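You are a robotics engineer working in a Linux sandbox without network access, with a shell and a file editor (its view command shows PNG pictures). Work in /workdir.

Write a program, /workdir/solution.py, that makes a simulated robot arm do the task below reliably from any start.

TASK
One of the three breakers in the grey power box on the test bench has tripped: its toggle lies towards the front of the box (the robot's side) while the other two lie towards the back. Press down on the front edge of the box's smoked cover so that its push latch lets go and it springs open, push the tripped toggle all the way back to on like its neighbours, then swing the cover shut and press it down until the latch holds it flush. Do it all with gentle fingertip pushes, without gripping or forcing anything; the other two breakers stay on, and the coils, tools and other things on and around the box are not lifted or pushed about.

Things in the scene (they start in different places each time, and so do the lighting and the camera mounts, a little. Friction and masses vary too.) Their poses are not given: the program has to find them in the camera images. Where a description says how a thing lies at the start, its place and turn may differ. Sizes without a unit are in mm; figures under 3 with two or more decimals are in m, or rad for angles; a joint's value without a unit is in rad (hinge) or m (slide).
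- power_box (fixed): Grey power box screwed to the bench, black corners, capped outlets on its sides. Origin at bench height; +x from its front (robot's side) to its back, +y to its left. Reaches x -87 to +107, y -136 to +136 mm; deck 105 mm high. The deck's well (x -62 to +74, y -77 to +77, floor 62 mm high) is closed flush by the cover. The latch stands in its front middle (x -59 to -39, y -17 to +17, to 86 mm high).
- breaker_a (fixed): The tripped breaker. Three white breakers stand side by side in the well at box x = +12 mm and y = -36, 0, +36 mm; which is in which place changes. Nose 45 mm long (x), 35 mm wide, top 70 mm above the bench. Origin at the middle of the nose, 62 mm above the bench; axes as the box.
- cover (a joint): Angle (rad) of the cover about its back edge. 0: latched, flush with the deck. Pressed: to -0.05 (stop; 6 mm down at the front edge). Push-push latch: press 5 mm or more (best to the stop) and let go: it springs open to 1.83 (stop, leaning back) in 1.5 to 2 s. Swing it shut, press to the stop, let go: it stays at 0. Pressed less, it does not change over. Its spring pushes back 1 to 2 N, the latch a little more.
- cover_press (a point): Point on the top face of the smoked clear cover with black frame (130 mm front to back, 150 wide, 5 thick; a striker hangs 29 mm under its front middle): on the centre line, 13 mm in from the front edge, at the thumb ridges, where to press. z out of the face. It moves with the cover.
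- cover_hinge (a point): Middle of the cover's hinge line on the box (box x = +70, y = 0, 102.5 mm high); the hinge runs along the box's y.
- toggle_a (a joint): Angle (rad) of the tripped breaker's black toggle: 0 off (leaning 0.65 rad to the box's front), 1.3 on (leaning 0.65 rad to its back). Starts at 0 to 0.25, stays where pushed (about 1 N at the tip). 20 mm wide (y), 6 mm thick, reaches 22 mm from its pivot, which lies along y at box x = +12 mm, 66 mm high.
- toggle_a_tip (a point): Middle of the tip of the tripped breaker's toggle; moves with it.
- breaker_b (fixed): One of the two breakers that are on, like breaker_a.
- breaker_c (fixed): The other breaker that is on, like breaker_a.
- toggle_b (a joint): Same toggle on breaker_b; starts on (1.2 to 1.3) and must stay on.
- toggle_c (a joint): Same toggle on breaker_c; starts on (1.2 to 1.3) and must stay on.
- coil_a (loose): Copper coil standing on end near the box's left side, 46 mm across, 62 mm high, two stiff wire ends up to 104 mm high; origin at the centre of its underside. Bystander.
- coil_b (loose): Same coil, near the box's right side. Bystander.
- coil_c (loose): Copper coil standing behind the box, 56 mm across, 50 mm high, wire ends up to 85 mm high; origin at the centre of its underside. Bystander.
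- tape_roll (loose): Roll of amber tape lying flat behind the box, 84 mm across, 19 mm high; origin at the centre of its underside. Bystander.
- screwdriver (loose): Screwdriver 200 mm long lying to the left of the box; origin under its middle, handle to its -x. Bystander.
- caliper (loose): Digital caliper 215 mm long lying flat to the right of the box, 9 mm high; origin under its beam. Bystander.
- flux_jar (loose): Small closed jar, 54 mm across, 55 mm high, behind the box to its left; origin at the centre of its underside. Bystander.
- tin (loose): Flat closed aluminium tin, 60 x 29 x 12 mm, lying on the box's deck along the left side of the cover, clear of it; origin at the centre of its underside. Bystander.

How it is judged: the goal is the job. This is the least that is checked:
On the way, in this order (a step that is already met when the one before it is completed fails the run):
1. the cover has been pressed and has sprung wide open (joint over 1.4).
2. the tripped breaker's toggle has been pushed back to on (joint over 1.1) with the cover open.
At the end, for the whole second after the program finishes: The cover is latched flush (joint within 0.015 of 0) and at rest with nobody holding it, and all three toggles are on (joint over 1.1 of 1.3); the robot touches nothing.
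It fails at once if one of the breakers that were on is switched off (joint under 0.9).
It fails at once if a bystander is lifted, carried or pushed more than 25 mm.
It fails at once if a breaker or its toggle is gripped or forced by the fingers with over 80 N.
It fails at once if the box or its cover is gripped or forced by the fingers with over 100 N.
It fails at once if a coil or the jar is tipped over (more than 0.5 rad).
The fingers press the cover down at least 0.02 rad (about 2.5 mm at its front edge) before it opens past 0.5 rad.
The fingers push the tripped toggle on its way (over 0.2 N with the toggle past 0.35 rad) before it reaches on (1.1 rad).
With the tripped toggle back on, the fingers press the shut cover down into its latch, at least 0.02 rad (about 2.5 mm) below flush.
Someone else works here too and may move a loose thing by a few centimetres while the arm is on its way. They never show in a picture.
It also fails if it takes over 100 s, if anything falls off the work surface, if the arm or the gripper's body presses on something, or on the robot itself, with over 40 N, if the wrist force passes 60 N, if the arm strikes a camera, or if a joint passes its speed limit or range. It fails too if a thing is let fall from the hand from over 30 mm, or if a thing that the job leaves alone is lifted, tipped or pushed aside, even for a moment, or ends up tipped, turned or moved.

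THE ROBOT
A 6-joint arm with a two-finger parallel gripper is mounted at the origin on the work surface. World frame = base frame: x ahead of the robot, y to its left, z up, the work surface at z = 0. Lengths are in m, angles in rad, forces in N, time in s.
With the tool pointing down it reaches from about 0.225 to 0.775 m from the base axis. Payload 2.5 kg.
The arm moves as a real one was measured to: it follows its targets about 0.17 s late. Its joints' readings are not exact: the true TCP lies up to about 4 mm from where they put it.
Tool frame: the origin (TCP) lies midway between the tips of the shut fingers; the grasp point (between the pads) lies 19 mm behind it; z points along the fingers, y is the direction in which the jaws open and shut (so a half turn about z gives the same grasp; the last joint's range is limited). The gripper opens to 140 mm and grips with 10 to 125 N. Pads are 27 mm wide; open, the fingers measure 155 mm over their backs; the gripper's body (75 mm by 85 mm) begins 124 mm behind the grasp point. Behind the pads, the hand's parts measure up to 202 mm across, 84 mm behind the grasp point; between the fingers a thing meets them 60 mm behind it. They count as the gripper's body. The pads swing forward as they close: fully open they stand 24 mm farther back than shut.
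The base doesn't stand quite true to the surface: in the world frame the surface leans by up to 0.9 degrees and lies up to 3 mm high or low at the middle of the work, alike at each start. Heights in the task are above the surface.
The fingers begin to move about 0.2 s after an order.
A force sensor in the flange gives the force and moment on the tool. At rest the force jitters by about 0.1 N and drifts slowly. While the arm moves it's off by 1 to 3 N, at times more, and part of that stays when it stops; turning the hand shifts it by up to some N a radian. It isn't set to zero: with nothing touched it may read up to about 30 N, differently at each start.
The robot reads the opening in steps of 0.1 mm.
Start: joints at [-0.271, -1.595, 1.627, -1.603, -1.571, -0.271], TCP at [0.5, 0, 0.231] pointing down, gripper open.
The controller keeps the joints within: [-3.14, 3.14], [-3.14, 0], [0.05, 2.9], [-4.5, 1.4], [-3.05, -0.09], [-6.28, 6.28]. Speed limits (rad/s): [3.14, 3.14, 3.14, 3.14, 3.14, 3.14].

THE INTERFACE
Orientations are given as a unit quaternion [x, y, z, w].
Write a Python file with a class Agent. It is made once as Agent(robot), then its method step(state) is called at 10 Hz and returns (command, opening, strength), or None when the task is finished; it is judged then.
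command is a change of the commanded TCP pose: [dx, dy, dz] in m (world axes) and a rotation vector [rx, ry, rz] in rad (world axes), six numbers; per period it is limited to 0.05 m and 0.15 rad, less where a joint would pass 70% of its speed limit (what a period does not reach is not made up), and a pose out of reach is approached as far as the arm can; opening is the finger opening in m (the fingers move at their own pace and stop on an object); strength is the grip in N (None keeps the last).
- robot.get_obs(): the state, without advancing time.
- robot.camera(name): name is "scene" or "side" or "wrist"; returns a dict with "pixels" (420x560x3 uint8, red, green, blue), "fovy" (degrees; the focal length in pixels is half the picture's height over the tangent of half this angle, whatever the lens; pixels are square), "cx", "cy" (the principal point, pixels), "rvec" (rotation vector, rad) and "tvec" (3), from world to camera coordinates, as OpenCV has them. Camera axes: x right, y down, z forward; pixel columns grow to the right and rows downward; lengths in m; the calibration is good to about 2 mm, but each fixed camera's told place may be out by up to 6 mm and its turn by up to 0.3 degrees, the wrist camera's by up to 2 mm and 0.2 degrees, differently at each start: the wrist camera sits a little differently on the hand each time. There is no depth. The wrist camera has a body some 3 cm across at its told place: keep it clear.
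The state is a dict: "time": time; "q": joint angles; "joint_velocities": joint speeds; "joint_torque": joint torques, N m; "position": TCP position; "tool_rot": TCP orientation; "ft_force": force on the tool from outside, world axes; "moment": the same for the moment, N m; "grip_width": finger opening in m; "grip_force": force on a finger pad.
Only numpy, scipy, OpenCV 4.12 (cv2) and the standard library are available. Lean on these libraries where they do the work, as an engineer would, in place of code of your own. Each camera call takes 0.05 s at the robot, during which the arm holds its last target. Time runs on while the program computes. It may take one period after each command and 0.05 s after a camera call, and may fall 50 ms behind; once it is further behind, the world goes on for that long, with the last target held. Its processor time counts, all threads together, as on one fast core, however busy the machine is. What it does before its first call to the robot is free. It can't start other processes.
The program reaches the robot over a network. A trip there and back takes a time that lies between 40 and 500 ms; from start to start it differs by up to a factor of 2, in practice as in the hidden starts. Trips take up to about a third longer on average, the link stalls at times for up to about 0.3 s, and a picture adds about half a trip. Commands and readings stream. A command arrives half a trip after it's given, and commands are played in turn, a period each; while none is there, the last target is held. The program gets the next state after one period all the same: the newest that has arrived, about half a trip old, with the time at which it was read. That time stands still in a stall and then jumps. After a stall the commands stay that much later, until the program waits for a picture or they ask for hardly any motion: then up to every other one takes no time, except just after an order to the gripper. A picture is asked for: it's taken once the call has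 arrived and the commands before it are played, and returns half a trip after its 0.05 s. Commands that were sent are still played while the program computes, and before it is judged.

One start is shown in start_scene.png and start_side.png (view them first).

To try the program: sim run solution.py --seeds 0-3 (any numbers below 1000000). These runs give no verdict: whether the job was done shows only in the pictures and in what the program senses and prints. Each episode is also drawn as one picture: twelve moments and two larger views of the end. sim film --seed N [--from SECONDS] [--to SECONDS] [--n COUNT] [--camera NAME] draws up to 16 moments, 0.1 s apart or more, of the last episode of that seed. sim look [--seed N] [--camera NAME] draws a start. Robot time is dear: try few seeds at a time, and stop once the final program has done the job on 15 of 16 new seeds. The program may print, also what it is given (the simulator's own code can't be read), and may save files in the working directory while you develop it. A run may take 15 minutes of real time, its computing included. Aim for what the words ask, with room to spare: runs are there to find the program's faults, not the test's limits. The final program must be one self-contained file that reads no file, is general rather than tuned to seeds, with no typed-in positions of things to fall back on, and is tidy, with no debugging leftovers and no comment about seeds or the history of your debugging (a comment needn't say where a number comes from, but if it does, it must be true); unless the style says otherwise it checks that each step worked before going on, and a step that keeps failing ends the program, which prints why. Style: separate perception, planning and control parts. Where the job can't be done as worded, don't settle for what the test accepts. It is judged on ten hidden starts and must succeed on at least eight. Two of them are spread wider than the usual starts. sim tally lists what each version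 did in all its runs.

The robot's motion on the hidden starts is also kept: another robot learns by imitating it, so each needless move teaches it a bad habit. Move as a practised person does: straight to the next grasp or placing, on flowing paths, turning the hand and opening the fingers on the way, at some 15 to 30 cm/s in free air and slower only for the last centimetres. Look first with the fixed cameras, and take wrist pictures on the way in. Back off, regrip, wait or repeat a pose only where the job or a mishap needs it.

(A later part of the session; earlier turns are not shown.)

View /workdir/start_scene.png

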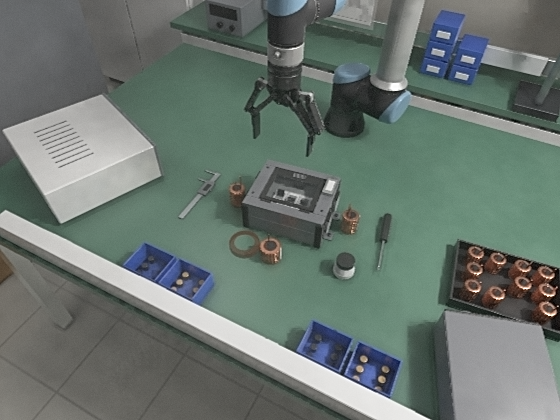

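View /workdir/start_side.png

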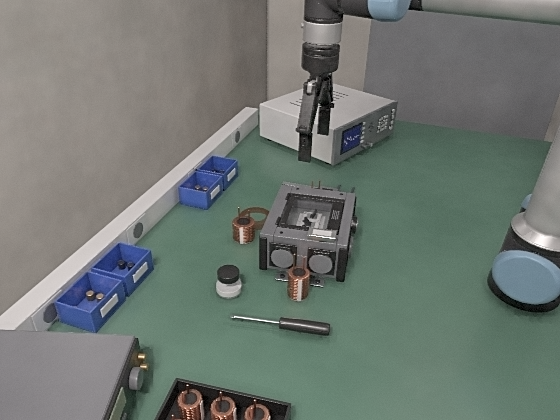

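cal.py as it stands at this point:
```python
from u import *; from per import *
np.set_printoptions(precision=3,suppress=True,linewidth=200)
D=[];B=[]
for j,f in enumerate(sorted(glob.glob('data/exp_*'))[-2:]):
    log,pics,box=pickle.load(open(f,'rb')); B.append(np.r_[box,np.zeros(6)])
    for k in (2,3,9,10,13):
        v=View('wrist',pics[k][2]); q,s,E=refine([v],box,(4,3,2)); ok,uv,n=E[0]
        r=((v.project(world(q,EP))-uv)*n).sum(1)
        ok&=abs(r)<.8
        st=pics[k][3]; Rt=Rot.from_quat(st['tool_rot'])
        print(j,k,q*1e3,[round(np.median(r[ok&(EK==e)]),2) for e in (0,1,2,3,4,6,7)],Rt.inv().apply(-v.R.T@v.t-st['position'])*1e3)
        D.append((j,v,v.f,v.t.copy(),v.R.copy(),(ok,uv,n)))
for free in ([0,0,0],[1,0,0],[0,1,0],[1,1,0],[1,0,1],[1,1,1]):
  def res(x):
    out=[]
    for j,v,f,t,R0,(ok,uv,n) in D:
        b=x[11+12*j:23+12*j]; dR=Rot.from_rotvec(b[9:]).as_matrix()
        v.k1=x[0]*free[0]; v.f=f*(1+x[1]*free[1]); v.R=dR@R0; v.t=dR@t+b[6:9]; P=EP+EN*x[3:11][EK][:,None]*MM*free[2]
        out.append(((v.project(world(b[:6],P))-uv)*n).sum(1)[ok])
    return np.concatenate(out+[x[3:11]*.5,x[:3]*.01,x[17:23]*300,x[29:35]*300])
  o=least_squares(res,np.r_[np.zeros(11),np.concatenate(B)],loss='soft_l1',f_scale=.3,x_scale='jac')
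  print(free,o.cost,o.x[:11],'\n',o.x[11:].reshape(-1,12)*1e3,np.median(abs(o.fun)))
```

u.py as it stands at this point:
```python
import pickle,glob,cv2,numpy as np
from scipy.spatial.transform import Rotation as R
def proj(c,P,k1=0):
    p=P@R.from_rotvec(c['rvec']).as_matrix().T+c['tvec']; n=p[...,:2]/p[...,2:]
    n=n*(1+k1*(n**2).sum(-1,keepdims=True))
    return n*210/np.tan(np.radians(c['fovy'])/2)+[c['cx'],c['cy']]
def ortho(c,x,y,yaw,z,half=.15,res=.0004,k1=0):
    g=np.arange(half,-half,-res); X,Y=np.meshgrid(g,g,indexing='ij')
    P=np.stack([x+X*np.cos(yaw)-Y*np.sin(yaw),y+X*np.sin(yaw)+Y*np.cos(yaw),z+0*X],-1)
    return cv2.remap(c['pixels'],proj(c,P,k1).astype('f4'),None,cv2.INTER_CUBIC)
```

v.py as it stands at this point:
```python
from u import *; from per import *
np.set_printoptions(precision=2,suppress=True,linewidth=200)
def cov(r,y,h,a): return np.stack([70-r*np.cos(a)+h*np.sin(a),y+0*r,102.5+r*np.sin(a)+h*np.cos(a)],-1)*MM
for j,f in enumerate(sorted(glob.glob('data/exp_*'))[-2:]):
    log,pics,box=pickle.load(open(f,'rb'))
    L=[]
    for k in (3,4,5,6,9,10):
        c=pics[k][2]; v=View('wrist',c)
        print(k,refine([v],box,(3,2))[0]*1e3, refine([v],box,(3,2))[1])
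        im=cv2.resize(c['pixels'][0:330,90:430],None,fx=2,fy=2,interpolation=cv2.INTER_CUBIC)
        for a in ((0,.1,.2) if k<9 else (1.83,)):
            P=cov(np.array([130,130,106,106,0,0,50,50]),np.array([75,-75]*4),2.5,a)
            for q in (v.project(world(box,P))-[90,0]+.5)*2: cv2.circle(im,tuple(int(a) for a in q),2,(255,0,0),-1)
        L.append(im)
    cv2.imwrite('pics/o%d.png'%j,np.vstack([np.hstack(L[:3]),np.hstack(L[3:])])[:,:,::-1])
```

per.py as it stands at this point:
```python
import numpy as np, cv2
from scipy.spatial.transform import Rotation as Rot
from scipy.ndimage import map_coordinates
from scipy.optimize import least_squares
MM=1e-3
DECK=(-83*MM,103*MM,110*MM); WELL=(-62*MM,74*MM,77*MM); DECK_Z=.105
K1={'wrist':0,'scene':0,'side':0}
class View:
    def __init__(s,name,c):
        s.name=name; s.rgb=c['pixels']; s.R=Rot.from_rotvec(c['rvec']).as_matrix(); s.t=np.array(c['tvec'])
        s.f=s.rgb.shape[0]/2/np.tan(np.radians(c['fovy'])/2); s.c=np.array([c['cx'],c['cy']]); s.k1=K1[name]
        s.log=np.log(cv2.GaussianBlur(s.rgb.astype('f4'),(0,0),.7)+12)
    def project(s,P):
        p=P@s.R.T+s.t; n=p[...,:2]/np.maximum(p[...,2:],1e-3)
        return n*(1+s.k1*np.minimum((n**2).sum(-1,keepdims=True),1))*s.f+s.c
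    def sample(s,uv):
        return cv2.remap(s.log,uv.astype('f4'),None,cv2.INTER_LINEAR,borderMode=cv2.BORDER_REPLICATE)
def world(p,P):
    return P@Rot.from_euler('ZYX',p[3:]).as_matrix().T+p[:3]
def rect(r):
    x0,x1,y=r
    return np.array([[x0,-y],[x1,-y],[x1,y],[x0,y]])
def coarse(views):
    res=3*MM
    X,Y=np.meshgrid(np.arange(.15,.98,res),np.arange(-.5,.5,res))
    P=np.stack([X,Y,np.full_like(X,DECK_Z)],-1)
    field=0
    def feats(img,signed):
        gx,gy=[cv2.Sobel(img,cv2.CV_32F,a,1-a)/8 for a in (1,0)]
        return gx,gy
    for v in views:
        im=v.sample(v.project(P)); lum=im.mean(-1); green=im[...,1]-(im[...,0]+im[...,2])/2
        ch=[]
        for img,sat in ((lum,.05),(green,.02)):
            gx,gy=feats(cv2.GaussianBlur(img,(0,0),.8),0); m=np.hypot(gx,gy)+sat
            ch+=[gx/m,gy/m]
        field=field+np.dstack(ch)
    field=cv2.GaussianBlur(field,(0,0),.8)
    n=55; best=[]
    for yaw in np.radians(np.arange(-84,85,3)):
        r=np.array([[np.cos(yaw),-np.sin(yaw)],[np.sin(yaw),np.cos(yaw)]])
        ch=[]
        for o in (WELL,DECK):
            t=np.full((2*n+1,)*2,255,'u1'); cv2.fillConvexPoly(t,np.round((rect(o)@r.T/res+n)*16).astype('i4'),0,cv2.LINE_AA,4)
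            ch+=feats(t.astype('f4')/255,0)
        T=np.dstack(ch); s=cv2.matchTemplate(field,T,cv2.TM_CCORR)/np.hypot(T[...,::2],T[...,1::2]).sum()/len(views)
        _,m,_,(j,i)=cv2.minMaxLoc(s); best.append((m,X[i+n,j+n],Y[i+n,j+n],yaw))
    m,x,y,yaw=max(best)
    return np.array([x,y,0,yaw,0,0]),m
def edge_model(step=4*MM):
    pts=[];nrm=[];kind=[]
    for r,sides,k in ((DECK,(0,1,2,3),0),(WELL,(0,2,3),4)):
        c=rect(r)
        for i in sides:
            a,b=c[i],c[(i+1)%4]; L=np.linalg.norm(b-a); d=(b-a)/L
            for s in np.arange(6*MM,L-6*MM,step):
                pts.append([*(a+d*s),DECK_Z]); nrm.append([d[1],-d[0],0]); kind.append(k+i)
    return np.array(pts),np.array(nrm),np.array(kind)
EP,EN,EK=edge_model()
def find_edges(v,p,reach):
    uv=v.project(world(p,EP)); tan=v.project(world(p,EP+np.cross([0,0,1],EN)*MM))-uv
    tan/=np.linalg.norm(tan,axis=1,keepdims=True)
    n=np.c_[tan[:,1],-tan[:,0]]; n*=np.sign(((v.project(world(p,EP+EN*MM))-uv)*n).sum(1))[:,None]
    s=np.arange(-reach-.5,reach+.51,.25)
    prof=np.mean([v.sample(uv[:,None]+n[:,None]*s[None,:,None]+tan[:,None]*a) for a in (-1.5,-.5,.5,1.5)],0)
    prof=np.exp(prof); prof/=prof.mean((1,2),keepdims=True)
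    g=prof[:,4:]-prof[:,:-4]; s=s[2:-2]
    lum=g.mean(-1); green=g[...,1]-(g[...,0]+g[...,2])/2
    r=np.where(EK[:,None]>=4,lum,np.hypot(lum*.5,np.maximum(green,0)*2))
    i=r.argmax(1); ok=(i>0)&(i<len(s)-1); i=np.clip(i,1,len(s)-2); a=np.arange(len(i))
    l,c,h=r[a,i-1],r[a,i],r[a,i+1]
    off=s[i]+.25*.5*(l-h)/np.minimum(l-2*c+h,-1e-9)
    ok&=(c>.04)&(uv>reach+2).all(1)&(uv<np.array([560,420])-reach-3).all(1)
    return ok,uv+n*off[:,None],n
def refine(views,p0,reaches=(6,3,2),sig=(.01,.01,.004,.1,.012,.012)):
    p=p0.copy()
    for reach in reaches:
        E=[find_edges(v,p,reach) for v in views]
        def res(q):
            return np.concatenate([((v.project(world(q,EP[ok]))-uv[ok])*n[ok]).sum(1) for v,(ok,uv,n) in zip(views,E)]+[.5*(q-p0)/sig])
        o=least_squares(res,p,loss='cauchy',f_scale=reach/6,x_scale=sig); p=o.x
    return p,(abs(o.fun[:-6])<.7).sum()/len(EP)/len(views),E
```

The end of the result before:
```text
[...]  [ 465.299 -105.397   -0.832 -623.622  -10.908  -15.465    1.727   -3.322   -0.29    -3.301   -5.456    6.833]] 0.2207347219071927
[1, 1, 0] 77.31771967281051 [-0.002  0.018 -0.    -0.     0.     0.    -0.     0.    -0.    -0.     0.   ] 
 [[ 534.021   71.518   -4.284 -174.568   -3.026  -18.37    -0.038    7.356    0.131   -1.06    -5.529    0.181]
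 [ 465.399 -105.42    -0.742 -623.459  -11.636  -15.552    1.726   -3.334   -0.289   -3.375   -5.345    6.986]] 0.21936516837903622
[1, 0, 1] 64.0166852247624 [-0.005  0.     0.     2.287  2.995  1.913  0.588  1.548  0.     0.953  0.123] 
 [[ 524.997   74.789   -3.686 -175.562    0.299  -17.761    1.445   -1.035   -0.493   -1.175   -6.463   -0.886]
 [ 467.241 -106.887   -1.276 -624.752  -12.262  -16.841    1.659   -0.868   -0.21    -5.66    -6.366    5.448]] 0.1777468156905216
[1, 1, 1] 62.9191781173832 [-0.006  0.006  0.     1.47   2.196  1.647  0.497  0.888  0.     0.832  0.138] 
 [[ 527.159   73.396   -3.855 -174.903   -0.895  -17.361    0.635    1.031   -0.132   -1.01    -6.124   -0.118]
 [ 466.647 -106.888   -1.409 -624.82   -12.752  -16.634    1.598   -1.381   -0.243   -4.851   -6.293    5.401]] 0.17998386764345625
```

```bash
cd /workdir; sed -i 's/DECK=(-83\*MM,103\*MM,110\*MM); WELL=(-62\*MM,74\*MM,77\*MM)/DECK=(-85*MM,105*MM,112*MM); WELL=(-63*MM,74*MM,78*MM)/' per.py; python3 cal.py | cut -c1-220 | sed 's/np.float64//g' | head -16
cat > v.py <<'E'
from u import *; from per import *
L=[]
for j,f in enumerate(sorted(glob.glob('data/exp_*'))[-2:]):
    log,pics,box=pickle.load(open(f,'rb'))
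    for k,z in ((9,70),(3,105)):
        v=View('wrist',pics[k][2]); q,s,E=refine([v],box,(6,3,2))
        X,Y=np.meshgrid(np.arange(80,-70,-.2),np.arange(90,-90,-.2),indexing='ij')
        im=cv2.remap(v.rgb,v.project(world(q,np.stack([X,Y,X*0+z],-1)*MM)).astype('f4'),None,cv2.INTER_CUBIC)
        for x in ((-10.5,12,34.5) if z==70 else (70,58,-36,-47,-60)): im[int((80-x)*5),::4]=(255,0,0)
        for y in ((-53.5,-18,18,53.5) if z==70 else (-75,-63,63,75)): im[::4,int((90-y)*5)]=(255,0,0)
        L.append(im)
cv2.imwrite('pics/o.png',np.vstack([np.hstack(L[:2]),np.hstack(L[2:])])[:,:,::-1])
E
python3 v.py
```

View /workdir/pics/o.png

```text
0 2 [ 526.619   76.224   -2.911 -176.019    2.167   -6.516] [(-0.06), (-0.0), (-0.02), (0.39), (0.06), (0.03), (-0.12)] [  79.128   11.016 -224.006]
0 3 [ 526.44    75.572   -3.293 -174.43     5.574   -4.903] [(0.09), (-0.01), (-0.04), (0.22), (-0.05), (-0.09), (-0.33)] [  79.135   11.022 -224.021]
0 9 [ 526.486   75.449   -3.355 -175.388    3.926   -6.489] [(-0.03), (0.05), (-0.04), (0.25), (0.12), (-0.24), (-0.27)] [  78.875   11.023 -224.098]
0 10 [ 526.422   76.57    -3.051 -177.983    5.887   -4.771] [(0.1), (-0.08), (0.06), (-0.12), (-0.18), (-0.07), (0.11)] [  79.024   11.015 -223.737]
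0 13 [ 526.605   75.608   -3.491 -175.937    4.279   -4.295] [(0.06), (-0.05), (-0.09), (0.43), (-0.06), (0.04), (-0.26)] [  79.127   11.015 -223.982]
1 2 [ 467.687 -107.027   -1.371 -630.674  -30.41   -12.865] [(-0.2), (0.03), (-0.2), (0.04), (-0.22), (-0.35), (0.04)] [  79.128   11.016 -224.004]
1 3 [ 467.318 -106.079   -1.162 -630.077   -4.832   -2.772] [(0.09), (-0.07), (0.11), (0.25), (-0.08), (-0.05), (-0.07)] [  79.132   10.995 -224.016]
1 9 [ 467.489 -105.783   -1.045 -631.475   -4.465    3.485] [(0.01), (-0.04), (0.02), (0.07), (-0.03), (-0.01), (-0.02)] [  78.874   11.024 -224.098]
1 10 [ 467.854 -101.021    1.742 -641.255   32.339   28.624] [(-0.02), (0.28), (-0.02), (0.48), (-0.01), (-0.23), (0.0)] [  79.033   11.011 -223.762]
1 13 [ 467.515 -105.974   -1.199 -630.833   -4.774   -1.198] [(-0.0), (-0.0), (0.04), (0.09), (-0.05), (-0.07), (-0.04)] [  79.131   11.015 -223.982]
[0, 0, 0] 88.82978889863695 [0. 0. 0. 0. 0. 0. 0. 0. 0. 0. 0.] 
 [[ 524.825   74.035   -3.328 -172.124    2.017  -10.42     0.281   -2.081   -0.233   -1.82    -5.989    2.568]
 [ 467.968 -107.009   -1.449 -625.021  -13.667  -12.597    2.724   -1.334   -0.232   -5.992   -8.532    4.53 ]] 0.21321445016517598
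[1, 0, 0] 87.29236720571058 [-0.006 -0.     0.    -0.     0.     0.     0.    -0.    -0.     0.    -0.   ] 
 [[ 525.12    74.529   -3.214 -173.444    0.925   -9.949    0.934   -1.875   -0.436   -1.319   -6.487    1.194]
 [ 468.28  -106.961   -1.106 -624.15   -15.602  -12.644    2.798   -1.443   -0.235   -6.319   -8.171    5.275]] 0.20867283439957945
```

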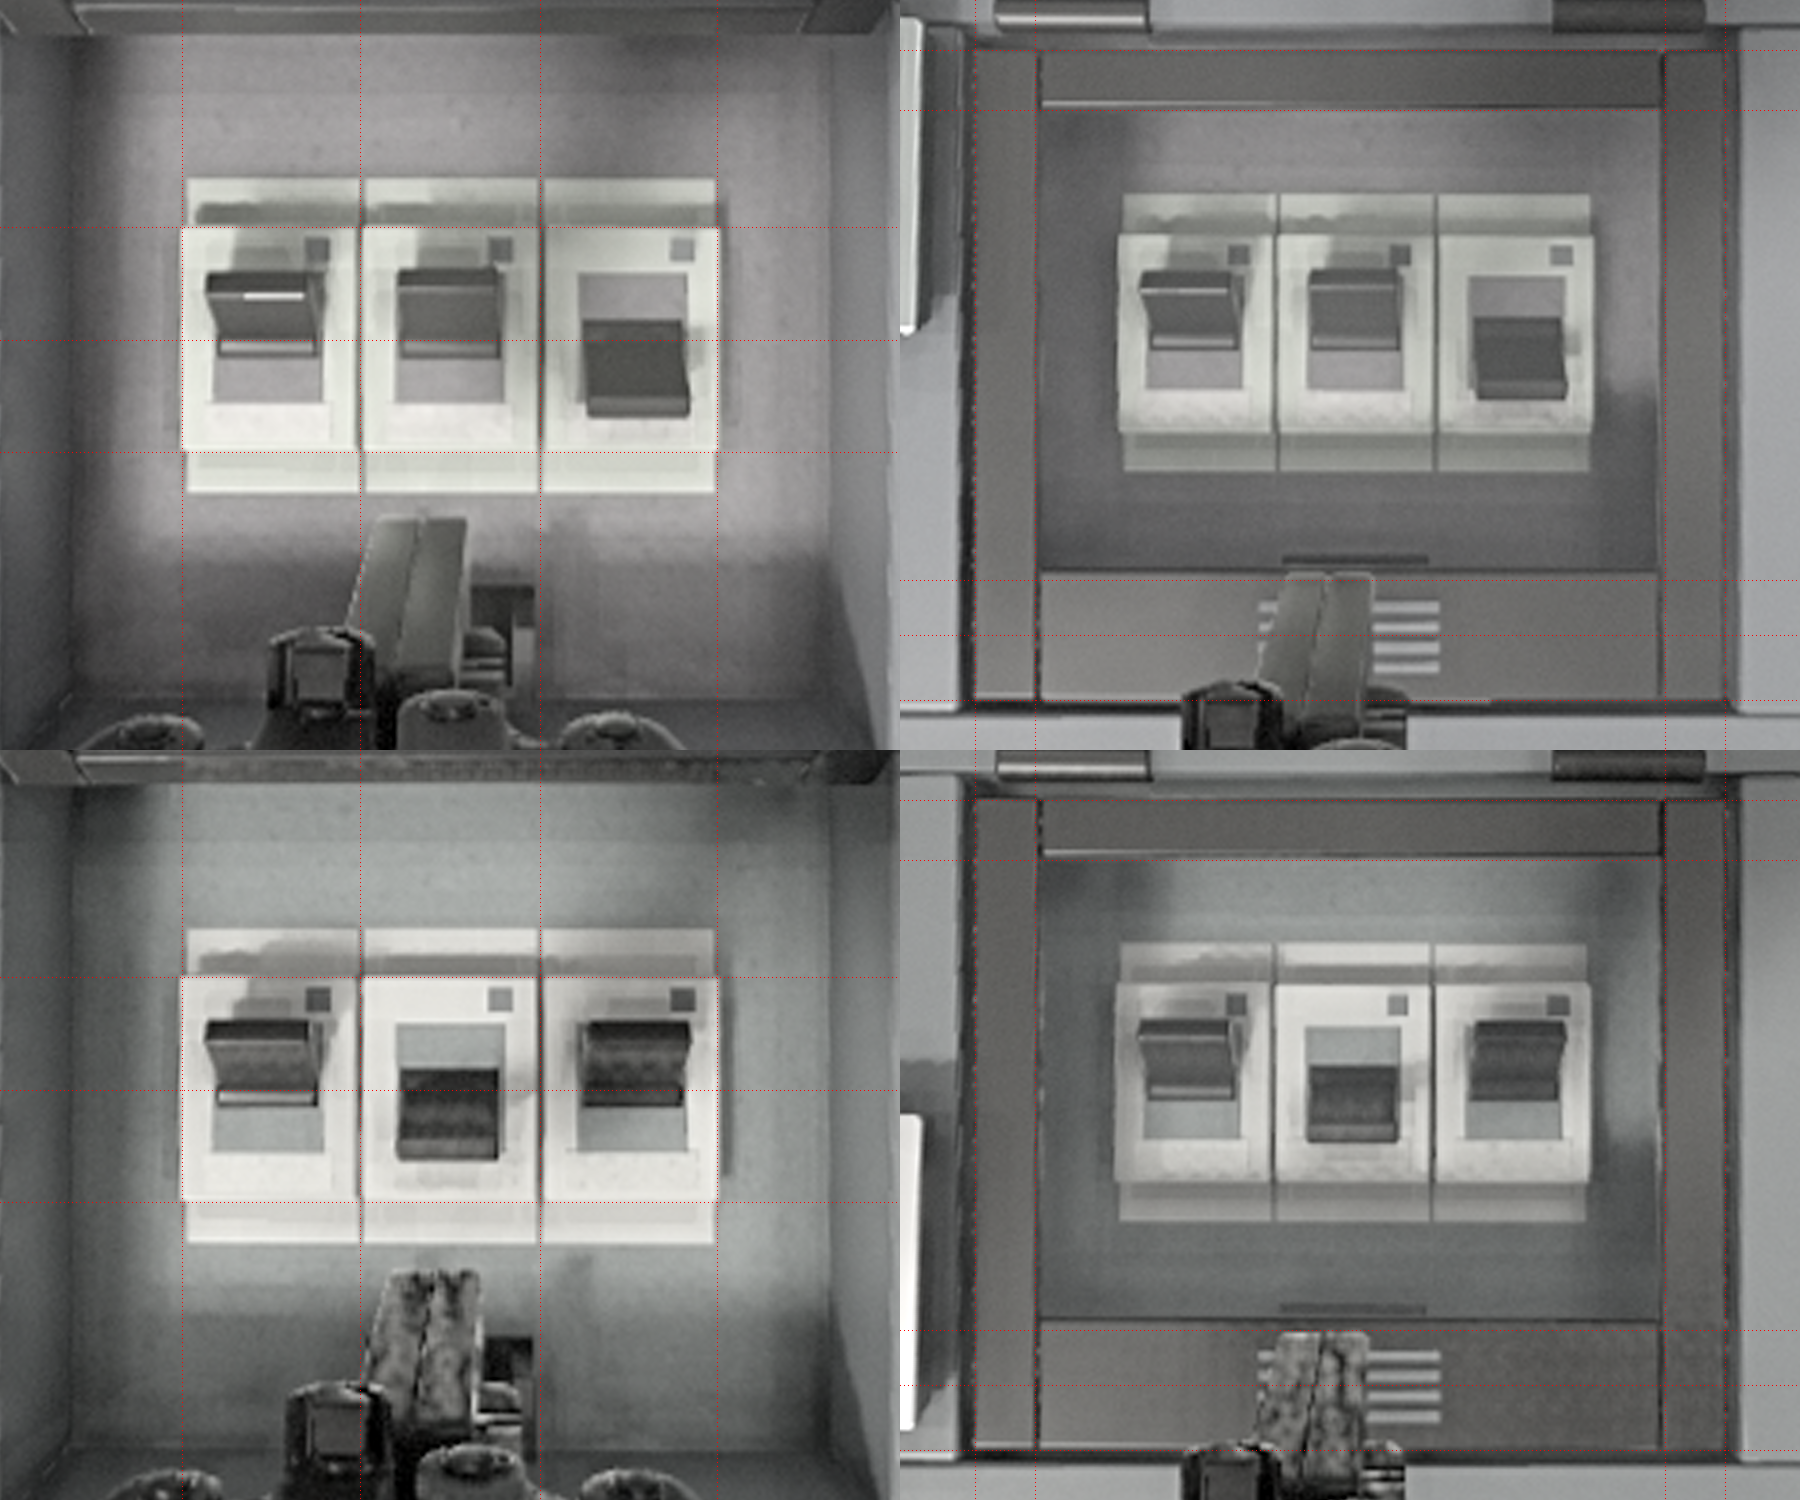

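```bash
cd /workdir; cat > solution.py <<'E'
"""Reset the tripped breaker in the power box, using the shut fingers as one fingertip.

The cover is pressed open, the toggle is pushed back to on, and the cover is swung shut and
pressed into its latch. Each step is checked in a wrist picture before the next begins.

Points in a Frame (the box's or the hand's) are in mm; world points are in m; angles in rad.
"""
from collections import deque, namedtuple

import cv2
import numpy as np
from scipy.optimize import least_squares
from scipy.spatial.transform import Rotation, Slerp

MM = 1e-3
PERIOD = 0.1


class TaskError(Exception):
    """A step cannot be completed; the message says why."""


# ---------------------------------------------------------------------------------------------
# Geometry
# ---------------------------------------------------------------------------------------------

DECK_Z = 105.0
DECK = (-85.0, 105.0, 112.0)        # front x, back x, half width, as they show in pictures
WELL = (-63.0, 74.0, 78.0)
LATCH_BACK, LATCH_HALF_WIDTH = -39.0, 17.0

HINGE_X, HINGE_Z = 70.0, 102.5
COVER_LENGTH, COVER_HALF_THICKNESS = 130.0, 2.5
COVER_HALF_WIDTH, WINDOW_HALF_WIDTH, WINDOW_LENGTH = 75.0, 62.3, 104.0
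COVER_PRESSED, COVER_OPEN = -0.05, 1.83
PRESS_RADIUS = 117.0

BREAKER_YS = (-36.0, 0.0, 36.0)
NOSE_Z, NOSE_HALF_LENGTH, SLOT_HALF_LENGTH = 70.0, 22.5, 13.0
PIVOT_X, PIVOT_Z = 12.0, 66.0
TOGGLE_LENGTH, TOGGLE_HALF_THICKNESS = 22.0, 3.0
TOGGLE_UPRIGHT, TOGGLE_ON = 0.65, 1.3

TIP_LENGTH, TIP_WIDTH = 27.0, 15.0  # end face of the shut fingers, along tool x and y


class Frame(namedtuple("Frame", "rot origin")):
    """A rigid frame in the world."""

    def to_world(self, points):
        return np.asarray(points) * MM @ self.rot.as_matrix().T + self.origin

    def from_world(self, points):
        return (points - self.origin) @ self.rot.as_matrix() / MM

    def moved(self, shift, turn):
        """This frame shifted (mm) and turned (rotation vector) in its own axes."""
        return Frame(self.rot * Rotation.from_rotvec(turn), self.to_world(shift))


def xyz(x, y, z):
    return np.stack(np.broadcast_arrays(x, y, z), axis=-1).astype(float)


def corners(rectangle):
    front, back, half = rectangle
    return np.array([[front, -half], [back, -half], [back, half], [front, half]])


def cover_point(angle, radius, y=0.0, height=COVER_HALF_THICKNESS):
    """Box point of the cover, by default on its outer face, `radius` from the hinge."""
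    c, s = np.cos(angle), np.sin(angle)
    return xyz(HINGE_X - radius * c + height * s, y, HINGE_Z + radius * s + height * c)


def toggle_outline(angle):
    """Box x and z of the corners of the part of a toggle that stands above the nose."""
    c, s = np.cos(angle - TOGGLE_UPRIGHT), np.sin(angle - TOGGLE_UPRIGHT)
    across = np.array([-1, 1, -1, 1]) * TOGGLE_HALF_THICKNESS
    along = (NOSE_Z - PIVOT_Z + across * s) / c
    along[2:] = TOGGLE_LENGTH
    return PIVOT_X + along * s + across * c, PIVOT_Z + along * c - across * s


# ---------------------------------------------------------------------------------------------
# Perception
# ---------------------------------------------------------------------------------------------

class View:
    """A calibrated picture. It holds log colours, so that contrasts ignore the lighting."""

    def __init__(self, picture):
        pixels = picture["pixels"]
        self.image = np.log(cv2.GaussianBlur(pixels.astype(np.float32), (0, 0), 0.7) + 12)
        self.size = np.array(pixels.shape[1::-1])
        self.focal = self.size[1] / 2 / np.tan(np.radians(picture["fovy"]) / 2)
        self.centre = np.array([picture["cx"], picture["cy"]])
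        rot = Rotation.from_rotvec(picture["rvec"]).inv()
        self.camera = Frame(rot, -rot.apply(picture["tvec"]))

    def project(self, frame, points):
        p = self.camera.from_world(frame.to_world(points))
        return p[..., :2] / np.maximum(p[..., 2:], 1.0) * self.focal + self.centre

    def contains(self, uv, margin=2):
        return np.all((uv > margin) & (uv < self.size - 1 - margin), axis=-1)

    def colours(self, uv):
        flat = uv.reshape(-1, uv.shape[-2], 2).astype(np.float32)
        found = cv2.remap(self.image, flat, None, cv2.INTER_LINEAR, borderMode=cv2.BORDER_REPLICATE)
        return found.reshape(*uv.shape[:-1], 3)

    def brightness(self, frame, points):
        return self.colours(self.project(frame, points)).mean(axis=-1)


def greenness(colours):
    return colours[..., 1] - (colours[..., 0] + colours[..., 2]) / 2


def gradient(image):
    return np.dstack(cv2.split(np.dstack([cv2.Sobel(image, cv2.CV_32F, 1, 0),
                                          cv2.Sobel(image, cv2.CV_32F, 0, 1)]))) / 8


def correlation(templates, signal):
    """Normalised correlation of each row of `templates` with `signal`."""
    a = templates - templates.mean(axis=-1, keepdims=True)
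    b = signal - signal.mean()
    return a @ b / (np.linalg.norm(a, axis=-1) * np.linalg.norm(b) + 1e-9)


def search_box(views, around, reach, yaws, cell):
    """Match the outlines of the dark well and the grey deck in top views at deck height.

    Looks up to `reach` mm from the level frame `around`. Returns the box's frame and a score.
    """
    rim = int(160 / cell)
    axis = np.arange(-rim - int(reach / cell), rim + int(reach / cell) + 1) * cell
    grid = xyz(axis[None, :], axis[:, None], DECK_Z)
    field = 0
    for view in views:
        uv = view.project(around, grid)
        top = cv2.GaussianBlur(view.colours(uv), (0, 0), 0.8)
        edges = []
        for channel, faint in ((top.mean(axis=-1), 0.05), (greenness(top), 0.02)):
            g = gradient(channel)
            edges.append(g / (np.linalg.norm(g, axis=-1, keepdims=True) + faint))
        field = field + np.dstack(edges) * view.contains(uv)[..., None]
    field = cv2.GaussianBlur(field / len(views), (0, 0), 0.8)

    matches = []
    for yaw in yaws:
        turn = Rotation.from_euler("z", yaw).as_matrix()[:2, :2]
        edges = []
        for rectangle in (WELL, DECK):
            outside = np.full((2 * rim + 1, 2 * rim + 1), 255, np.uint8)
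            polygon = np.round((corners(rectangle) @ turn.T / cell + rim) * 16).astype(np.int32)
            cv2.fillConvexPoly(outside, polygon, 0, cv2.LINE_AA, shift=4)
            edges.append(gradient(outside.astype(np.float32) / 255))
        total = np.linalg.norm(edges, axis=-1).sum()
        scores = cv2.matchTemplate(field, np.dstack(edges), cv2.TM_CCORR) / total
        _, score, _, (i, j) = cv2.minMaxLoc(scores)
        matches.append((score, axis[i + rim], axis[j + rim], yaw))
    score, x, y, yaw = max(matches)
    return around.moved([x, y, 0], [0, 0, yaw]), score


def deck_edges():
    """Points on the deck's sharp edges, their outward normals, and which belong to the well."""
    points, normals, of_well = [], [], []
    for rectangle, sides in ((DECK, (0, 1, 2, 3)), (WELL, (0, 2, 3))):
        for side in sides:
            a, b = np.roll(corners(rectangle), -side, axis=0)[:2]
            length = np.linalg.norm(b - a)
            along = (b - a) / length
            for distance in np.arange(6, length - 6, 4):
                points.append([*(a + along * distance), DECK_Z])
                normals.append([along[1], -along[0], 0])
                of_well.append(rectangle is WELL)
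    return np.array(points), np.array(normals), np.array(of_well)


EDGE_POINTS, EDGE_NORMALS, EDGE_OF_WELL = deck_edges()


def find_deck_edges(view, box, reach):
    """The strongest edge within `reach` pixels of each model point: points, pixels, normals."""
    uv = view.project(box, EDGE_POINTS)
    along = view.project(box, EDGE_POINTS + np.cross([0, 0, 1], EDGE_NORMALS)) - uv
    along /= np.linalg.norm(along, axis=1, keepdims=True)
    normal = along[:, ::-1] * [-1, 1]
    offsets = np.arange(-reach - 0.5, reach + 0.51, 0.125)
    lines = uv[:, None] + normal[:, None] * offsets[:, None]
    profile = np.mean([np.exp(view.colours(lines + along[:, None] * k)) for k in (-1.5, 0, 1.5)], 0)
    step = (profile[:, 8:] - profile[:, :-8]) / profile.mean(axis=(1, 2), keepdims=True)
    lighter, greener = step.mean(axis=-1), np.maximum(greenness(step), 0)
    strength = np.where(EDGE_OF_WELL[:, None], lighter, np.hypot(lighter / 2, greener * 2))
    offset = offsets[4:-4][strength.argmax(axis=1)]
    good = (strength.max(axis=1) > 0.04) & (np.abs(offset) < reach) & view.contains(uv, reach + 2)
    return EDGE_POINTS[good], (uv + normal * offset[:, None])[good], normal[good]


def fit_box(view, guess, reaches=(8, 5, 3, 2)):
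    """Fit the box's frame to a wrist picture. Returns it and the share of edges that agree."""
    spread = np.array([5, 5, 3, 0.01, 0.01, 0.05])
    change = np.zeros(6)
    for reach in reaches:
        points, pixels, normals = find_deck_edges(view, guess.moved(change[:3], change[3:]), reach)

        def residuals(c):
            misses = view.project(guess.moved(c[:3], c[3:]), points) - pixels
            return np.concatenate([(misses * normals).sum(axis=1), 0.5 * c / spread])

        fit = least_squares(residuals, change, loss="cauchy", f_scale=reach / 5, x_scale=spread)
        change = fit.x
    agreeing = np.count_nonzero(np.abs(fit.fun[:-6]) < 0.8) / len(EDGE_POINTS)
    return guess.moved(change[:3], change[3:]), agreeing


def cover_angle(view, box):
    """Rough angle of the cover, from where the two side bars of its frame show; None if unseen."""
    angles = np.linspace(0, COVER_OPEN, 62)
    radii = np.arange(14.0, COVER_LENGTH - 4, 3)
    scores = []
    for angle in angles:
        contrasts = []
        for side in (-1, 1):
            for y, outward in ((COVER_HALF_WIDTH, 1), (WINDOW_HALF_WIDTH, -1)):
                ys = side * (y + outward * np.array([[-2.0], [2.0]]))
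                uv = view.project(box, cover_point(angle, radii, ys, height=0.0))
                bar, beside = view.colours(uv).mean(axis=-1)
                contrasts.extend(np.tanh((beside - bar) / 0.15)[view.contains(uv).all(axis=0)])
        scores.append(np.sum(contrasts) / (len(contrasts) + 10))
    return angles[np.argmax(scores)] if max(scores) > 0.3 else None


def cover_lift(view, box, shut_view, shut_box):
    """Fine angle of a nearly shut cover, by matching its frame with a picture of it latched.

    Returns None if the frame is not found near the deck.
    """
    radius, y = np.meshgrid(np.arange(60, COVER_LENGTH - 1, 0.5), np.arange(-73, 73.1, 0.5))
    on_frame = (np.abs(y) > WINDOW_HALF_WIDTH - 1.5) | (radius > WINDOW_LENGTH - 1.5)
    mask = on_frame & (np.abs(y) > 35)      # the fingers hide the middle

    def texture(picture, frame, angle):
        face = picture.brightness(frame, cover_point(angle, radius, y))
        return (face - cv2.GaussianBlur(face, (0, 0), 3))[mask]

    angles = np.arange(-0.03, 0.12, 0.005)
    scores = correlation(np.array([texture(view, box, angle) for angle in angles]),
                         texture(shut_view, shut_box, 0.0))
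    return angles[scores.argmax()] if scores.max() > 0.5 else None


def toggle_angles(view, box):
    """Angles of the three toggles: a black bar over a grey slot in a white nose."""
    eye_x, _, eye_z = box.from_world(view.camera.origin)
    xs = PIVOT_X + np.arange(-NOSE_HALF_LENGTH + 2, NOSE_HALF_LENGTH - 1.9, 0.25)

    def band(low, high):
        return np.clip(np.minimum(xs - low, high - xs) + 0.5, 0, 1)

    angles = np.arange(-0.1, TOGGLE_ON + 0.11, 0.02)
    empty = 1 - 0.35 * band(PIVOT_X - SLOT_HALF_LENGTH, PIVOT_X + SLOT_HALF_LENGTH)
    templates = []
    for angle in angles:
        x, z = toggle_outline(angle)
        on_nose = eye_x + (x - eye_x) * (eye_z - NOSE_Z) / (eye_z - z)
        templates.append(empty * (1 - band(on_nose.min(), on_nose.max())))
    found = []
    for y in BREAKER_YS:
        strip = view.brightness(box, xyz(xs, y + np.arange(-5.0, 5.1)[:, None], NOSE_Z))
        found.append(angles[correlation(np.array(templates), strip.mean(axis=0)).argmax()])
    return np.array(found)


def fingertip_shift(view, hand, z):
    """Tool x and y by which the dark fingertip, seen against the deck, is off its told place."""
    shifts = np.stack(np.meshgrid(np.arange(-4, 4.1, 0.2), np.arange(-4, 4.1, 0.4)), -1).reshape(-1, 2)
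    front, half = TIP_LENGTH / 2, TIP_WIDTH / 2
    end = xyz(front, np.linspace(-5, 5, 11), z)
    side = xyz(front, 0, z - np.linspace(2, 12, 6))
    contrasts = []
    for edge, outward in ((end, [0.7, 0, 0]), (side + [0, half, 0], [0, 0.7, 0]),
                          (side - [0, half, 0], [0, -0.7, 0])):
        points = edge + xyz(*shifts.T, 0)[:, None]
        step = view.brightness(hand, points + outward) - view.brightness(hand, points - outward)
        contrasts.append(step.mean(axis=1))
    scores = contrasts[0] + (contrasts[1] + contrasts[2]) / 2
    return shifts[scores.argmax()] if scores.max() > 0.15 else np.zeros(2)


# ---------------------------------------------------------------------------------------------
# Planning
# ---------------------------------------------------------------------------------------------
# The hand leans a little towards the robot throughout, so that the fingertip's edge on the
# robot's side (the heel) presses the cover and the far edge (the toe) pushes the toggle.
# Routes give the heel's place in the box's frame.

LEAN = 0.07
HAND_IN_BOX = Rotation.from_euler("y", -LEAN) * Rotation.from_euler("x", np.pi)
HEEL_TO_TOE = HAND_IN_BOX.apply([TIP_LENGTH, 0, 0])

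FAST, SWING, NEAR, TOUCH = 250.0, 160.0, 70.0, 35.0     # mm/s
ACCELERATION, CORNERING = 700.0, 600.0                  # mm/s^2
TURN_RATE = 0.8                                         # rad/s

HOVER = cover_point(0.0, PRESS_RADIUS) + [0, 0, 32]
COVER_STOP = cover_point(COVER_PRESSED, PRESS_RADIUS)
OUT_OF_SWING = np.array([-86.0, 0.0, 179.0])
OVER_COVER_Z = 250.0
PUSH_Z = 77.0
PRELOAD = 1.0       # a push is planned this far past the stop that it is to reach

# `speed` holds on the way to `point`; the corner there is rounded over `blend` mm each way.
Waypoint = namedtuple("Waypoint", "point speed blend", defaults=(0.0,))


def route_to_hover():
    return [Waypoint(HOVER, FAST)]


def route_onto_cover():
    return [Waypoint(COVER_STOP + [0, 0, 12], FAST, 5), Waypoint(COVER_STOP - [0, 0, PRELOAD], TOUCH)]


def route_out_of_swing():
    return [Waypoint(COVER_STOP + [0, 0, 20], FAST, 12), Waypoint(OUT_OF_SWING, FAST)]


def toggle_stop(y):
    """Where the heel is when the toe has pushed the toggle at `y` fully on."""
    lean = TOGGLE_ON - TOGGLE_UPRIGHT
    x = PIVOT_X + (PUSH_Z - PIVOT_Z) * np.tan(lean) - TOGGLE_HALF_THICKNESS / np.cos(lean)
    return np.array([x, y, PUSH_Z]) - HEEL_TO_TOE


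def route_onto_toggle(y, angle):
    """Down in front of the toggle, midway to the latch where that is near, and then on."""
    stop = toggle_stop(y)
    touching = toggle_outline(angle)[0].min() - HEEL_TO_TOE[0]
    x = touching - 8
    if abs(y) < LATCH_HALF_WIDTH + TIP_WIDTH:
        x = max(x, (touching + LATCH_BACK + 1) / 2)
    return [Waypoint([x, y, 120], FAST, 22), Waypoint([x, y, 95], SWING),
            Waypoint([x, y, stop[2]], NEAR, 4), Waypoint(stop + [PRELOAD, 0, 0], TOUCH)]


def route_off_toggle(y):
    stop = toggle_stop(y)
    return [Waypoint(stop + [-7, 0, 7], FAST, 6), Waypoint([-22, y / 2, 165], FAST)]


def route_shutting_cover():
    """Over the open cover, hooking in behind it, round its arc and down into the latch."""
    behind = cover_point(COVER_OPEN, PRESS_RADIUS)
    hook_x = behind[0] + 24
    route = [Waypoint([0, 0, OVER_COVER_Z], FAST, 60), Waypoint([hook_x, 0, OVER_COVER_Z], FAST, 20),
             Waypoint([hook_x, 0, behind[2] - 2], FAST, 20)]
    for angle in np.linspace(COVER_OPEN, 0.05, 14):
        route.append(Waypoint(cover_point(angle, PRESS_RADIUS), SWING, 10))
    return route + [Waypoint(COVER_STOP - [0, 0, PRELOAD], TOUCH)]


def route_off_cover():
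    return [Waypoint(HOVER, FAST)]


def rounded_path(start, route):
    """Closely spaced points along a route with its corners rounded, and their speed limits."""
    knots = np.array([start] + [waypoint.point for waypoint in route], dtype=float)
    points, limits = [knots[:1]], [[0.0]]
    u = np.linspace(0, 1, 41)[1:, None]
    for i, waypoint in enumerate(route, 1):
        corner, onward = knots[i], min(i + 1, len(route))
        legs = knots[[i - 1, onward]] - corner
        lengths = np.maximum(np.linalg.norm(legs, axis=1, keepdims=True), 1e-9)
        entry, leave = corner + legs / lengths * min(waypoint.blend, lengths.min() / 2)
        points += [points[-1][-1] * (1 - u) + entry * u,
                   entry * (1 - u) ** 2 + 2 * corner * u * (1 - u) + leave * u ** 2]
        limits += [np.full(len(u), waypoint.speed),
                   np.linspace(waypoint.speed, route[onward - 1].speed, len(u))]
    points, limits = np.vstack(points), np.concatenate(limits)
    distinct = np.r_[True, np.linalg.norm(np.diff(points, axis=0), axis=1) > 1e-6]
    return points[distinct], limits[distinct]


def timed_path(start, route, turn):
    """One point a period, from rest to rest, each with the share of the `turn` (rad) then done."""
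    points, speeds = rounded_path(start, route)
    if len(points) < 3:
        return []
    moves = np.diff(points, axis=0)
    steps = np.linalg.norm(moves, axis=1)
    bends = np.linalg.norm(np.diff(moves / steps[:, None], axis=0), axis=1)
    radii = (steps[1:] + steps[:-1]) / 2 / np.maximum(bends, 1e-9)
    speeds[1:-1] = np.minimum(speeds[1:-1], np.sqrt(CORNERING * radii))
    speeds = np.minimum(speeds, TURN_RATE * steps.sum() / max(turn, 1e-9))
    speeds[-1] = 0.0
    for i, step in enumerate(steps):
        speeds[i + 1] = min(speeds[i + 1], np.sqrt(speeds[i] ** 2 + 2 * ACCELERATION * step))
    for i, step in reversed(list(enumerate(steps))):
        speeds[i] = min(speeds[i], np.sqrt(speeds[i + 1] ** 2 + 2 * ACCELERATION * step))
    times = np.r_[0, np.cumsum(2 * steps / (speeds[1:] + speeds[:-1]))]
    ticks = np.linspace(0, times[-1], int(np.ceil(times[-1] / PERIOD)) + 1)[1:]
    table = np.c_[points, np.r_[0, np.cumsum(steps)] / steps.sum()]
    rows = np.column_stack([np.interp(ticks, times, column) for column in table.T])
    return [(row[:3], min(row[3], 1.0)) for row in rows]


# ---------------------------------------------------------------------------------------------
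# Control
# ---------------------------------------------------------------------------------------------

# A push ends at `firm` N and is never commanded past `most` N; the stop yields by `stiffness`
# N/mm, and the part resists with `running` N before it gets there.
Push = namedtuple("Push", "direction firm most stiffness running")
COVER_PUSH = Push(np.array([0.0, 0.0, -1.0]), firm=6.5, most=11.0, stiffness=4.0, running=2.5)
TOGGLE_PUSH = Push(np.array([1.0, 0.0, 0.0]), firm=4.5, most=9.0, stiffness=5.0, running=1.5)

GRIP = 20.0             # N, holding the fingers shut
FORCE_LIMIT = 30.0      # N
PUSH_REACH = 6.0        # mm that a push may go past its plan
PUSH_TIMEOUT = 4.0      # s


class Arm:
    """Moves the fingertip's heel in the box's frame. Its generators yield a command a period."""

    def __init__(self, state):
        self.state = state
        self.target = self.hand()
        self.tip_offset = np.zeros(3)   # the fingertip as the wrist camera has it, in tool axes
        self.forces = deque(maxlen=3)
        self.read(state)
        self.tare()

    def read(self, state):
        self.state = state
        self.forces.append(np.array(state["ft_force"]))

    def hand(self):
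        return Frame(Rotation.from_quat(self.state["tool_rot"]), np.array(self.state["position"]))

    def tare(self):
        self.bias = np.mean(self.forces, axis=0)

    def force(self):
        return self.forces[-1] - self.bias

    def heel_in_tool(self):
        return self.tip_offset - [TIP_LENGTH / 2, 0, 0]

    def heel(self, box, hand):
        return box.from_world(hand.to_world(self.heel_in_tool()))

    def command(self, box, heel, rot):
        origin = box.to_world(heel) - rot.apply(self.heel_in_tool() * MM)
        change = np.r_[origin - self.target.origin, (rot * self.target.rot.inv()).as_rotvec()]
        self.target = Frame(rot, origin)
        return change

    def hold(self):
        yield np.zeros(6)

    def follow(self, box, route):
        goal = box.rot * HAND_IN_BOX
        turning = Slerp([0, 1], Rotation.concatenate([self.target.rot, goal]))
        turn = (goal * self.target.rot.inv()).magnitude()
        for heel, share in timed_path(self.heel(box, self.target), route, turn):
            if np.linalg.norm(self.force()) > FORCE_LIMIT:
                yield from self.back_off(box)
                raise TaskError("the hand ran into something")
            yield self.command(box, heel, turning(share))

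    def back_off(self, box):
        heel = self.heel(box, self.hand())
        for rise in (0, 10, 20, 30):
            yield self.command(box, heel + [0, 0, rise], self.target.rot)

    def push(self, box, push):
        """Lean on until the stop is felt. Returns where the heel met it, or None.

        The readings are late, so the target leads the measured place only by as much as would
        bring the force to its allowed most, were the stop right there.
        """
        planned = self.heel(box, self.target)
        further = 0.0
        for _ in range(round(PUSH_TIMEOUT / PERIOD)):
            heel = self.heel(box, self.hand())
            depth = (heel - planned) @ push.direction
            force = -self.force() @ box.rot.apply(push.direction)
            if force > push.firm and depth > -PUSH_REACH:
                return heel - push.direction * (force - push.running) / push.stiffness
            allowed = depth + (push.most - max(force, push.running)) / push.stiffness
            further = np.clip(allowed, further, min(further + 1.0, PUSH_REACH))
            yield self.command(box, planned + further * push.direction, self.target.rot)
        return None


# ---------------------------------------------------------------------------------------------
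# The task
# ---------------------------------------------------------------------------------------------

TRIES = 3
WORKSPACE = Frame(Rotation.identity(), np.array([0.5, 0.0, 0.0]))   # middle of the arm's reach
WIDE_OPEN, FLUSH, SWITCHED_ON = 1.55, 0.017, 1.12
OPENING_TIMEOUT = 8.0   # s


class Agent:
    def __init__(self, robot):
        self.robot = robot
        self.arm = None
        self.box = None
        self.mount = None       # the hand's frame in the wrist camera's: shift, turn
        self.latched = None     # a wrist view of the latched cover, and the box's frame in it
        self.script = self.run()

    def step(self, state):
        self.arm = self.arm or Arm(state)
        self.arm.read(state)
        try:
            return next(self.script), 0.0, GRIP
        except StopIteration:
            return None
        except TaskError as error:
            print(f"Stopped: {error}.")
            return None

    def run(self):
        self.find_box()
        yield from self.arm.follow(self.box, route_to_hover())
        self.measure_box()
        view = yield from self.open_cover()
        self.measure_fingertip(view)
        yield from self.reset_toggle(view)
        yield from self.shut_cover()
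        print("Done: all three breakers are on and the cover is latched.")

    def look(self, camera="wrist"):
        return View(self.robot.camera(camera))

    def refit(self, view):
        return fit_box(view, self.box, reaches=(3, 2))[0]

    def find_box(self):
        for _ in range(TRIES):
            views = [self.look(camera) for camera in ("scene", "side", "wrist")]
            self.box, score = search_box(views, WORKSPACE, 300, np.radians(np.arange(-84, 85, 4)), 4.0)
            if score > 0.15:
                camera, hand = views[-1].camera, self.arm.hand()
                self.mount = camera.from_world(hand.origin), (camera.rot.inv() * hand.rot).as_rotvec()
                return
        raise TaskError("the power box is not to be seen")

    def measure_box(self):
        for _ in range(TRIES):
            view = self.look()
            rough, _ = search_box([view], self.box, 24, np.radians(np.arange(-8, 9)), 2.0)
            box, agreeing = fit_box(view, rough)
            if agreeing > 0.4:
                self.box, self.latched = box, (view, box)
                return
        raise TaskError("the wrist picture does not match the power box")

    def measure_fingertip(self, view):
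        hand = view.camera.moved(*self.mount)
        self.arm.tip_offset[:2] = fingertip_shift(view, hand, self.arm.tip_offset[2])

    def press_cover(self, route):
        """Press the cover to its stop, which also tells how far the fingertip really reaches."""
        self.arm.tare()
        yield from self.arm.follow(self.box, route)
        stop = yield from self.arm.push(self.box, COVER_PUSH)
        if stop is not None:
            self.arm.tip_offset[2] += np.clip(stop[2] - COVER_STOP[2], -3, 3)

    def let_cover_open(self):
        """Stand clear and watch. Returns a view of the cover wide open, or None if it stays shut."""
        yield from self.arm.follow(self.box, route_out_of_swing())
        deadline = self.arm.state["time"] + OPENING_TIMEOUT
        while self.arm.state["time"] < deadline:
            view = self.look()
            angle = cover_angle(view, self.box)
            if angle is not None and angle > WIDE_OPEN:
                return view
            yield from self.arm.hold()
        if angle is None or angle > 0.15:
            raise TaskError("the cover is neither shut nor wide open")
        return None

    def open_cover(self):
        for _ in range(TRIES):
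            yield from self.press_cover(route_onto_cover())
            view = yield from self.let_cover_open()
            if view is not None:
                return view
            yield from self.arm.follow(self.box, route_to_hover())
        raise TaskError("the cover's latch does not let go")

    def reset_toggle(self, view):
        angles = toggle_angles(view, self.refit(view))
        if angles.min() > TOGGLE_UPRIGHT:
            raise TaskError("no toggle is seen to have tripped")
        tripped = angles.argmin()
        y = BREAKER_YS[tripped]
        for _ in range(TRIES):
            self.arm.tare()
            yield from self.arm.follow(self.box, route_onto_toggle(y, angles[tripped]))
            yield from self.arm.push(self.box, TOGGLE_PUSH)
            yield from self.arm.follow(self.box, route_off_toggle(y))
            view = self.look()
            angles = toggle_angles(view, self.refit(view))
            if angles[tripped] > SWITCHED_ON:
                return
        raise TaskError("the toggle does not stay on")

    def shut_cover(self):
        for _ in range(TRIES):
            yield from self.press_cover(route_shutting_cover())
            yield from self.arm.follow(self.box, route_off_cover())
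            view = self.look()
            lift = cover_lift(view, self.refit(view), *self.latched)
            if lift is not None and abs(lift) < FLUSH:
                return
            if (yield from self.let_cover_open()) is None:
                return
        raise TaskError("the cover's latch does not hold")
E
sed -i 's/    return np.dstack(cv2.split(np.dstack(\[cv2.Sobel(image, cv2.CV_32F, 1, 0),/    return np.dstack([cv2.Sobel(image, cv2.CV_32F, 1, 0), cv2.Sobel(image, cv2.CV_32F, 0, 1)]) \/ 8/; /^ *cv2.Sobel(image, cv2.CV_32F, 0, 1)\]))) \/ 8/d' solution.py
cat > off.py <<'E'
import pickle,glob,time
from solution import *
np.set_printoptions(precision=3,suppress=True,linewidth=200)
def show(b): return np.r_[b.origin*1e3,b.rot.as_euler('ZYX')*1e3].round(1)
for f in sorted(glob.glob('data/start_*')):
    d=pickle.load(open(f,'rb')); V=[View(d[n]) for n in ('scene','side','wrist')]
    t=time.process_time(); b,s=search_box(V, WORKSPACE, 300, np.radians(np.arange(-84, 85, 4)), 4.0); print(show(b),s,time.process_time()-t)
for f in sorted(glob.glob('data/exp_*')):
    log,pics,box=pickle.load(open(f,'rb'))
    V=[View(p[2]) for p in pics]
    b,s=search_box(V[:3], WORKSPACE, 300, np.radians(np.arange(-84, 85, 4)), 4.0)
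    t=time.process_time();r,s=search_box([V[3]], b, 24, np.radians(np.arange(-8, 9)), 2.0); b,a=fit_box(V[3],r); print(show(r),s,show(b),a,time.process_time()-t)
    for k in (3,4,5,6,9,10,13):
        q,a=fit_box(V[k],b,(3,2)); st=pics[k][3]; h=Frame(Rotation.from_quat(st['tool_rot']),st['position'])
        t=time.process_time();print(k,show(q),round(a,2),cover_angle(V[k],b),cover_lift(V[k],q,V[3],b),toggle_angles(V[k],q),fingertip_shift(V[k],h,0),time.process_time()-t)
for s,r in ((HOVER,route_onto_cover()),(COVER_STOP,route_out_of_swing()),(OUT_OF_SWING,route_onto_toggle(0,0)),(toggle_stop(0),route_off_toggle(0)),([-22,0,165],route_shutting_cover())):
    P=np.array([p for p,_ in timed_path(s,r,0)]); print(len(P),P[:,::2].round(0).astype(int).tolist())
E
python3 off.py
```

```text
[ 532.    76.     0.  -209.4    0.     0. ] 0.36176609992980957 0.26128840100000006
[ 464.  -104.     0.  -628.3    0.     0. ] 0.3812519907951355 0.25621297900000006
[ 532.   -72.     0.  -279.3    0.     0. ] 0.44005483388900757 0.2697469829999999
[ 488.   -56.     0.  -698.1    0.     0. ] 0.4318903088569641 0.269184294
[ 536.    24.     0.  -139.6    0.     0. ] 0.44547101855278015 0.26532376199999996
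[ 496.    12.     0.  -488.7    0.     0. ] 0.4043154716491699 0.2699652539999997
[ 526.1   77.2    0.  -157.1    0.     0. ] 0.39900514483451843 [ 526.4   75.6   -3.3 -174.3    6.4   -5.2] 0.7195945945945946 0.11803571600000007
3 [ 526.4   75.5   -3.3 -174.5    6.2   -5.7] 0.73 None 6.938893903907228e-18 [0.12 1.4  1.4 ] [2.2 4. ] 0.10768542100000023
4 [ 526.7   75.9   -3.8 -178.6    2.6    3.1] 0.63 None 0.08500000000000002 [-0.1   1.28  1.24] [ 4.  -3.6] 0.09099695500000005
5 [ 527.1   76.    -3.8 -178.6    2.     5.8] 0.55 None 0.10000000000000003 [-0.04  1.26  1.22] [-1.6 -2.4] 0.08172890099999996
6 [ 527.2   76.    -3.8 -178.5    1.3    6.3] 0.55 None None [-0.08  1.26  1.22] [-1.6 -2.4] 0.08645331300000025
9 [ 526.4   75.5   -3.4 -175.4    5.    -6.3] 0.59 1.83 None [0.16 1.4  1.4 ] [-2.  -2.8] 0.08319815200000003
10 [ 526.6   76.3   -3.2 -178.4    4.8   -7.1] 0.5 0.24000000000000002 None [0.14 1.4  1.4 ] [-1.6 -2.4] 0.08404734199999986
13 [ 526.6   75.6   -3.5 -175.7    4.9   -4.4] 0.72 None -0.009999999999999995 [0.12 1.4  1.4 ] [2.4 4. ] 0.08278342199999988
[ 467.2 -106.4    0.  -628.3    0.     0. ] 0.433854877948761 [ 467.2 -106.1   -1.1 -630.3   -3.8   -3.5] 0.7432432432432432 0.1120988129999998
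3 [ 467.3 -106.1   -1.2 -630.3   -4.6   -4. ] 0.75 None 6.938893903907228e-18 [1.24 0.42 1.32] [-3. -4.] 0.08962992399999958
4 [ 467.8 -106.    -1.3 -631.9   -7.9    4.9] 0.59 0.36000000000000004 0.08000000000000002 [1.22 0.42 1.28] [ 4.  -1.6] 0.08940170500000022
5 [ 468.3 -106.2   -1.2 -634.1  -11.     5.1] 0.47 0.36000000000000004 0.10000000000000003 [1.22 0.56 1.24] [-2.2 -0.8] 0.08711098300000053
6 [ 468.3 -106.2   -1.2 -634.2  -11.1    5.1] 0.47 0.36000000000000004 0.11500000000000002 [1.22 0.58 1.24] [-2.2 -0.8] 0.08614066300000012
9 [ 467.5 -105.6   -1.  -631.6   -3.8    5.5] 0.51 1.83 None [1.26 0.46 1.4 ] [-2.6 -3.6] 0.08677766300000034
10 [ 467.8 -104.3   -0.7 -631.6   -4.7    1.6] 0.47 1.83 None [1.28 0.28 1.4 ] [-2.2 -0.4] 0.0833613419999999
13 [ 467.5 -106.    -1.2 -631.    -4.3   -1.9] 0.7 None -0.014999999999999996 [1.24 0.4  1.4 ] [2.8 3.2] 0.08389938300000033
7 [[-47, 134], [-47, 126], [-47, 114], [-47, 107], [-47, 104], [-47, 100], [-47, 98]]
8 [[-47, 102], [-47, 112], [-51, 125], [-59, 138], [-70, 155], [-79, 168], [-84, 176], [-86, 179]]
18 [[-84, 177], [-77, 169], [-66, 157], [-52, 140], [-41, 128], [-35, 116], [-34, 102], [-34, 93], [-34, 86], [-34, 80], [-32, 75], [-29, 75], [-25, 75], [-22, 75], [-19, 75], [-15, 75], [-12, 75], [-9, 75]]
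8 [[-13, 77], [-17, 84], [-18, 95], [-19, 113], [-20, 135], [-21, 152], [-22, 162], [-22, 165]]
34 [[-21, 168], [-19, 178], [-15, 194], [-9, 215], [0, 231], [12, 242], [28, 248], [48, 250], [73, 250], [95, 250], [111, 250], [121, 246], [125, 239], [126, 226], [125, 218], [119, 214], [107, 215], [91, 217], [76, 219], [60, 219], [45, 217], [30, 212], [16, 206], [3, 198], [-10, 188], [-20, 177], [-29, 164], [-37, 150], [-42, 136], [-45, 120], [-47, 109], [-47, 104], [-47, 101], [-47, 98]]
```

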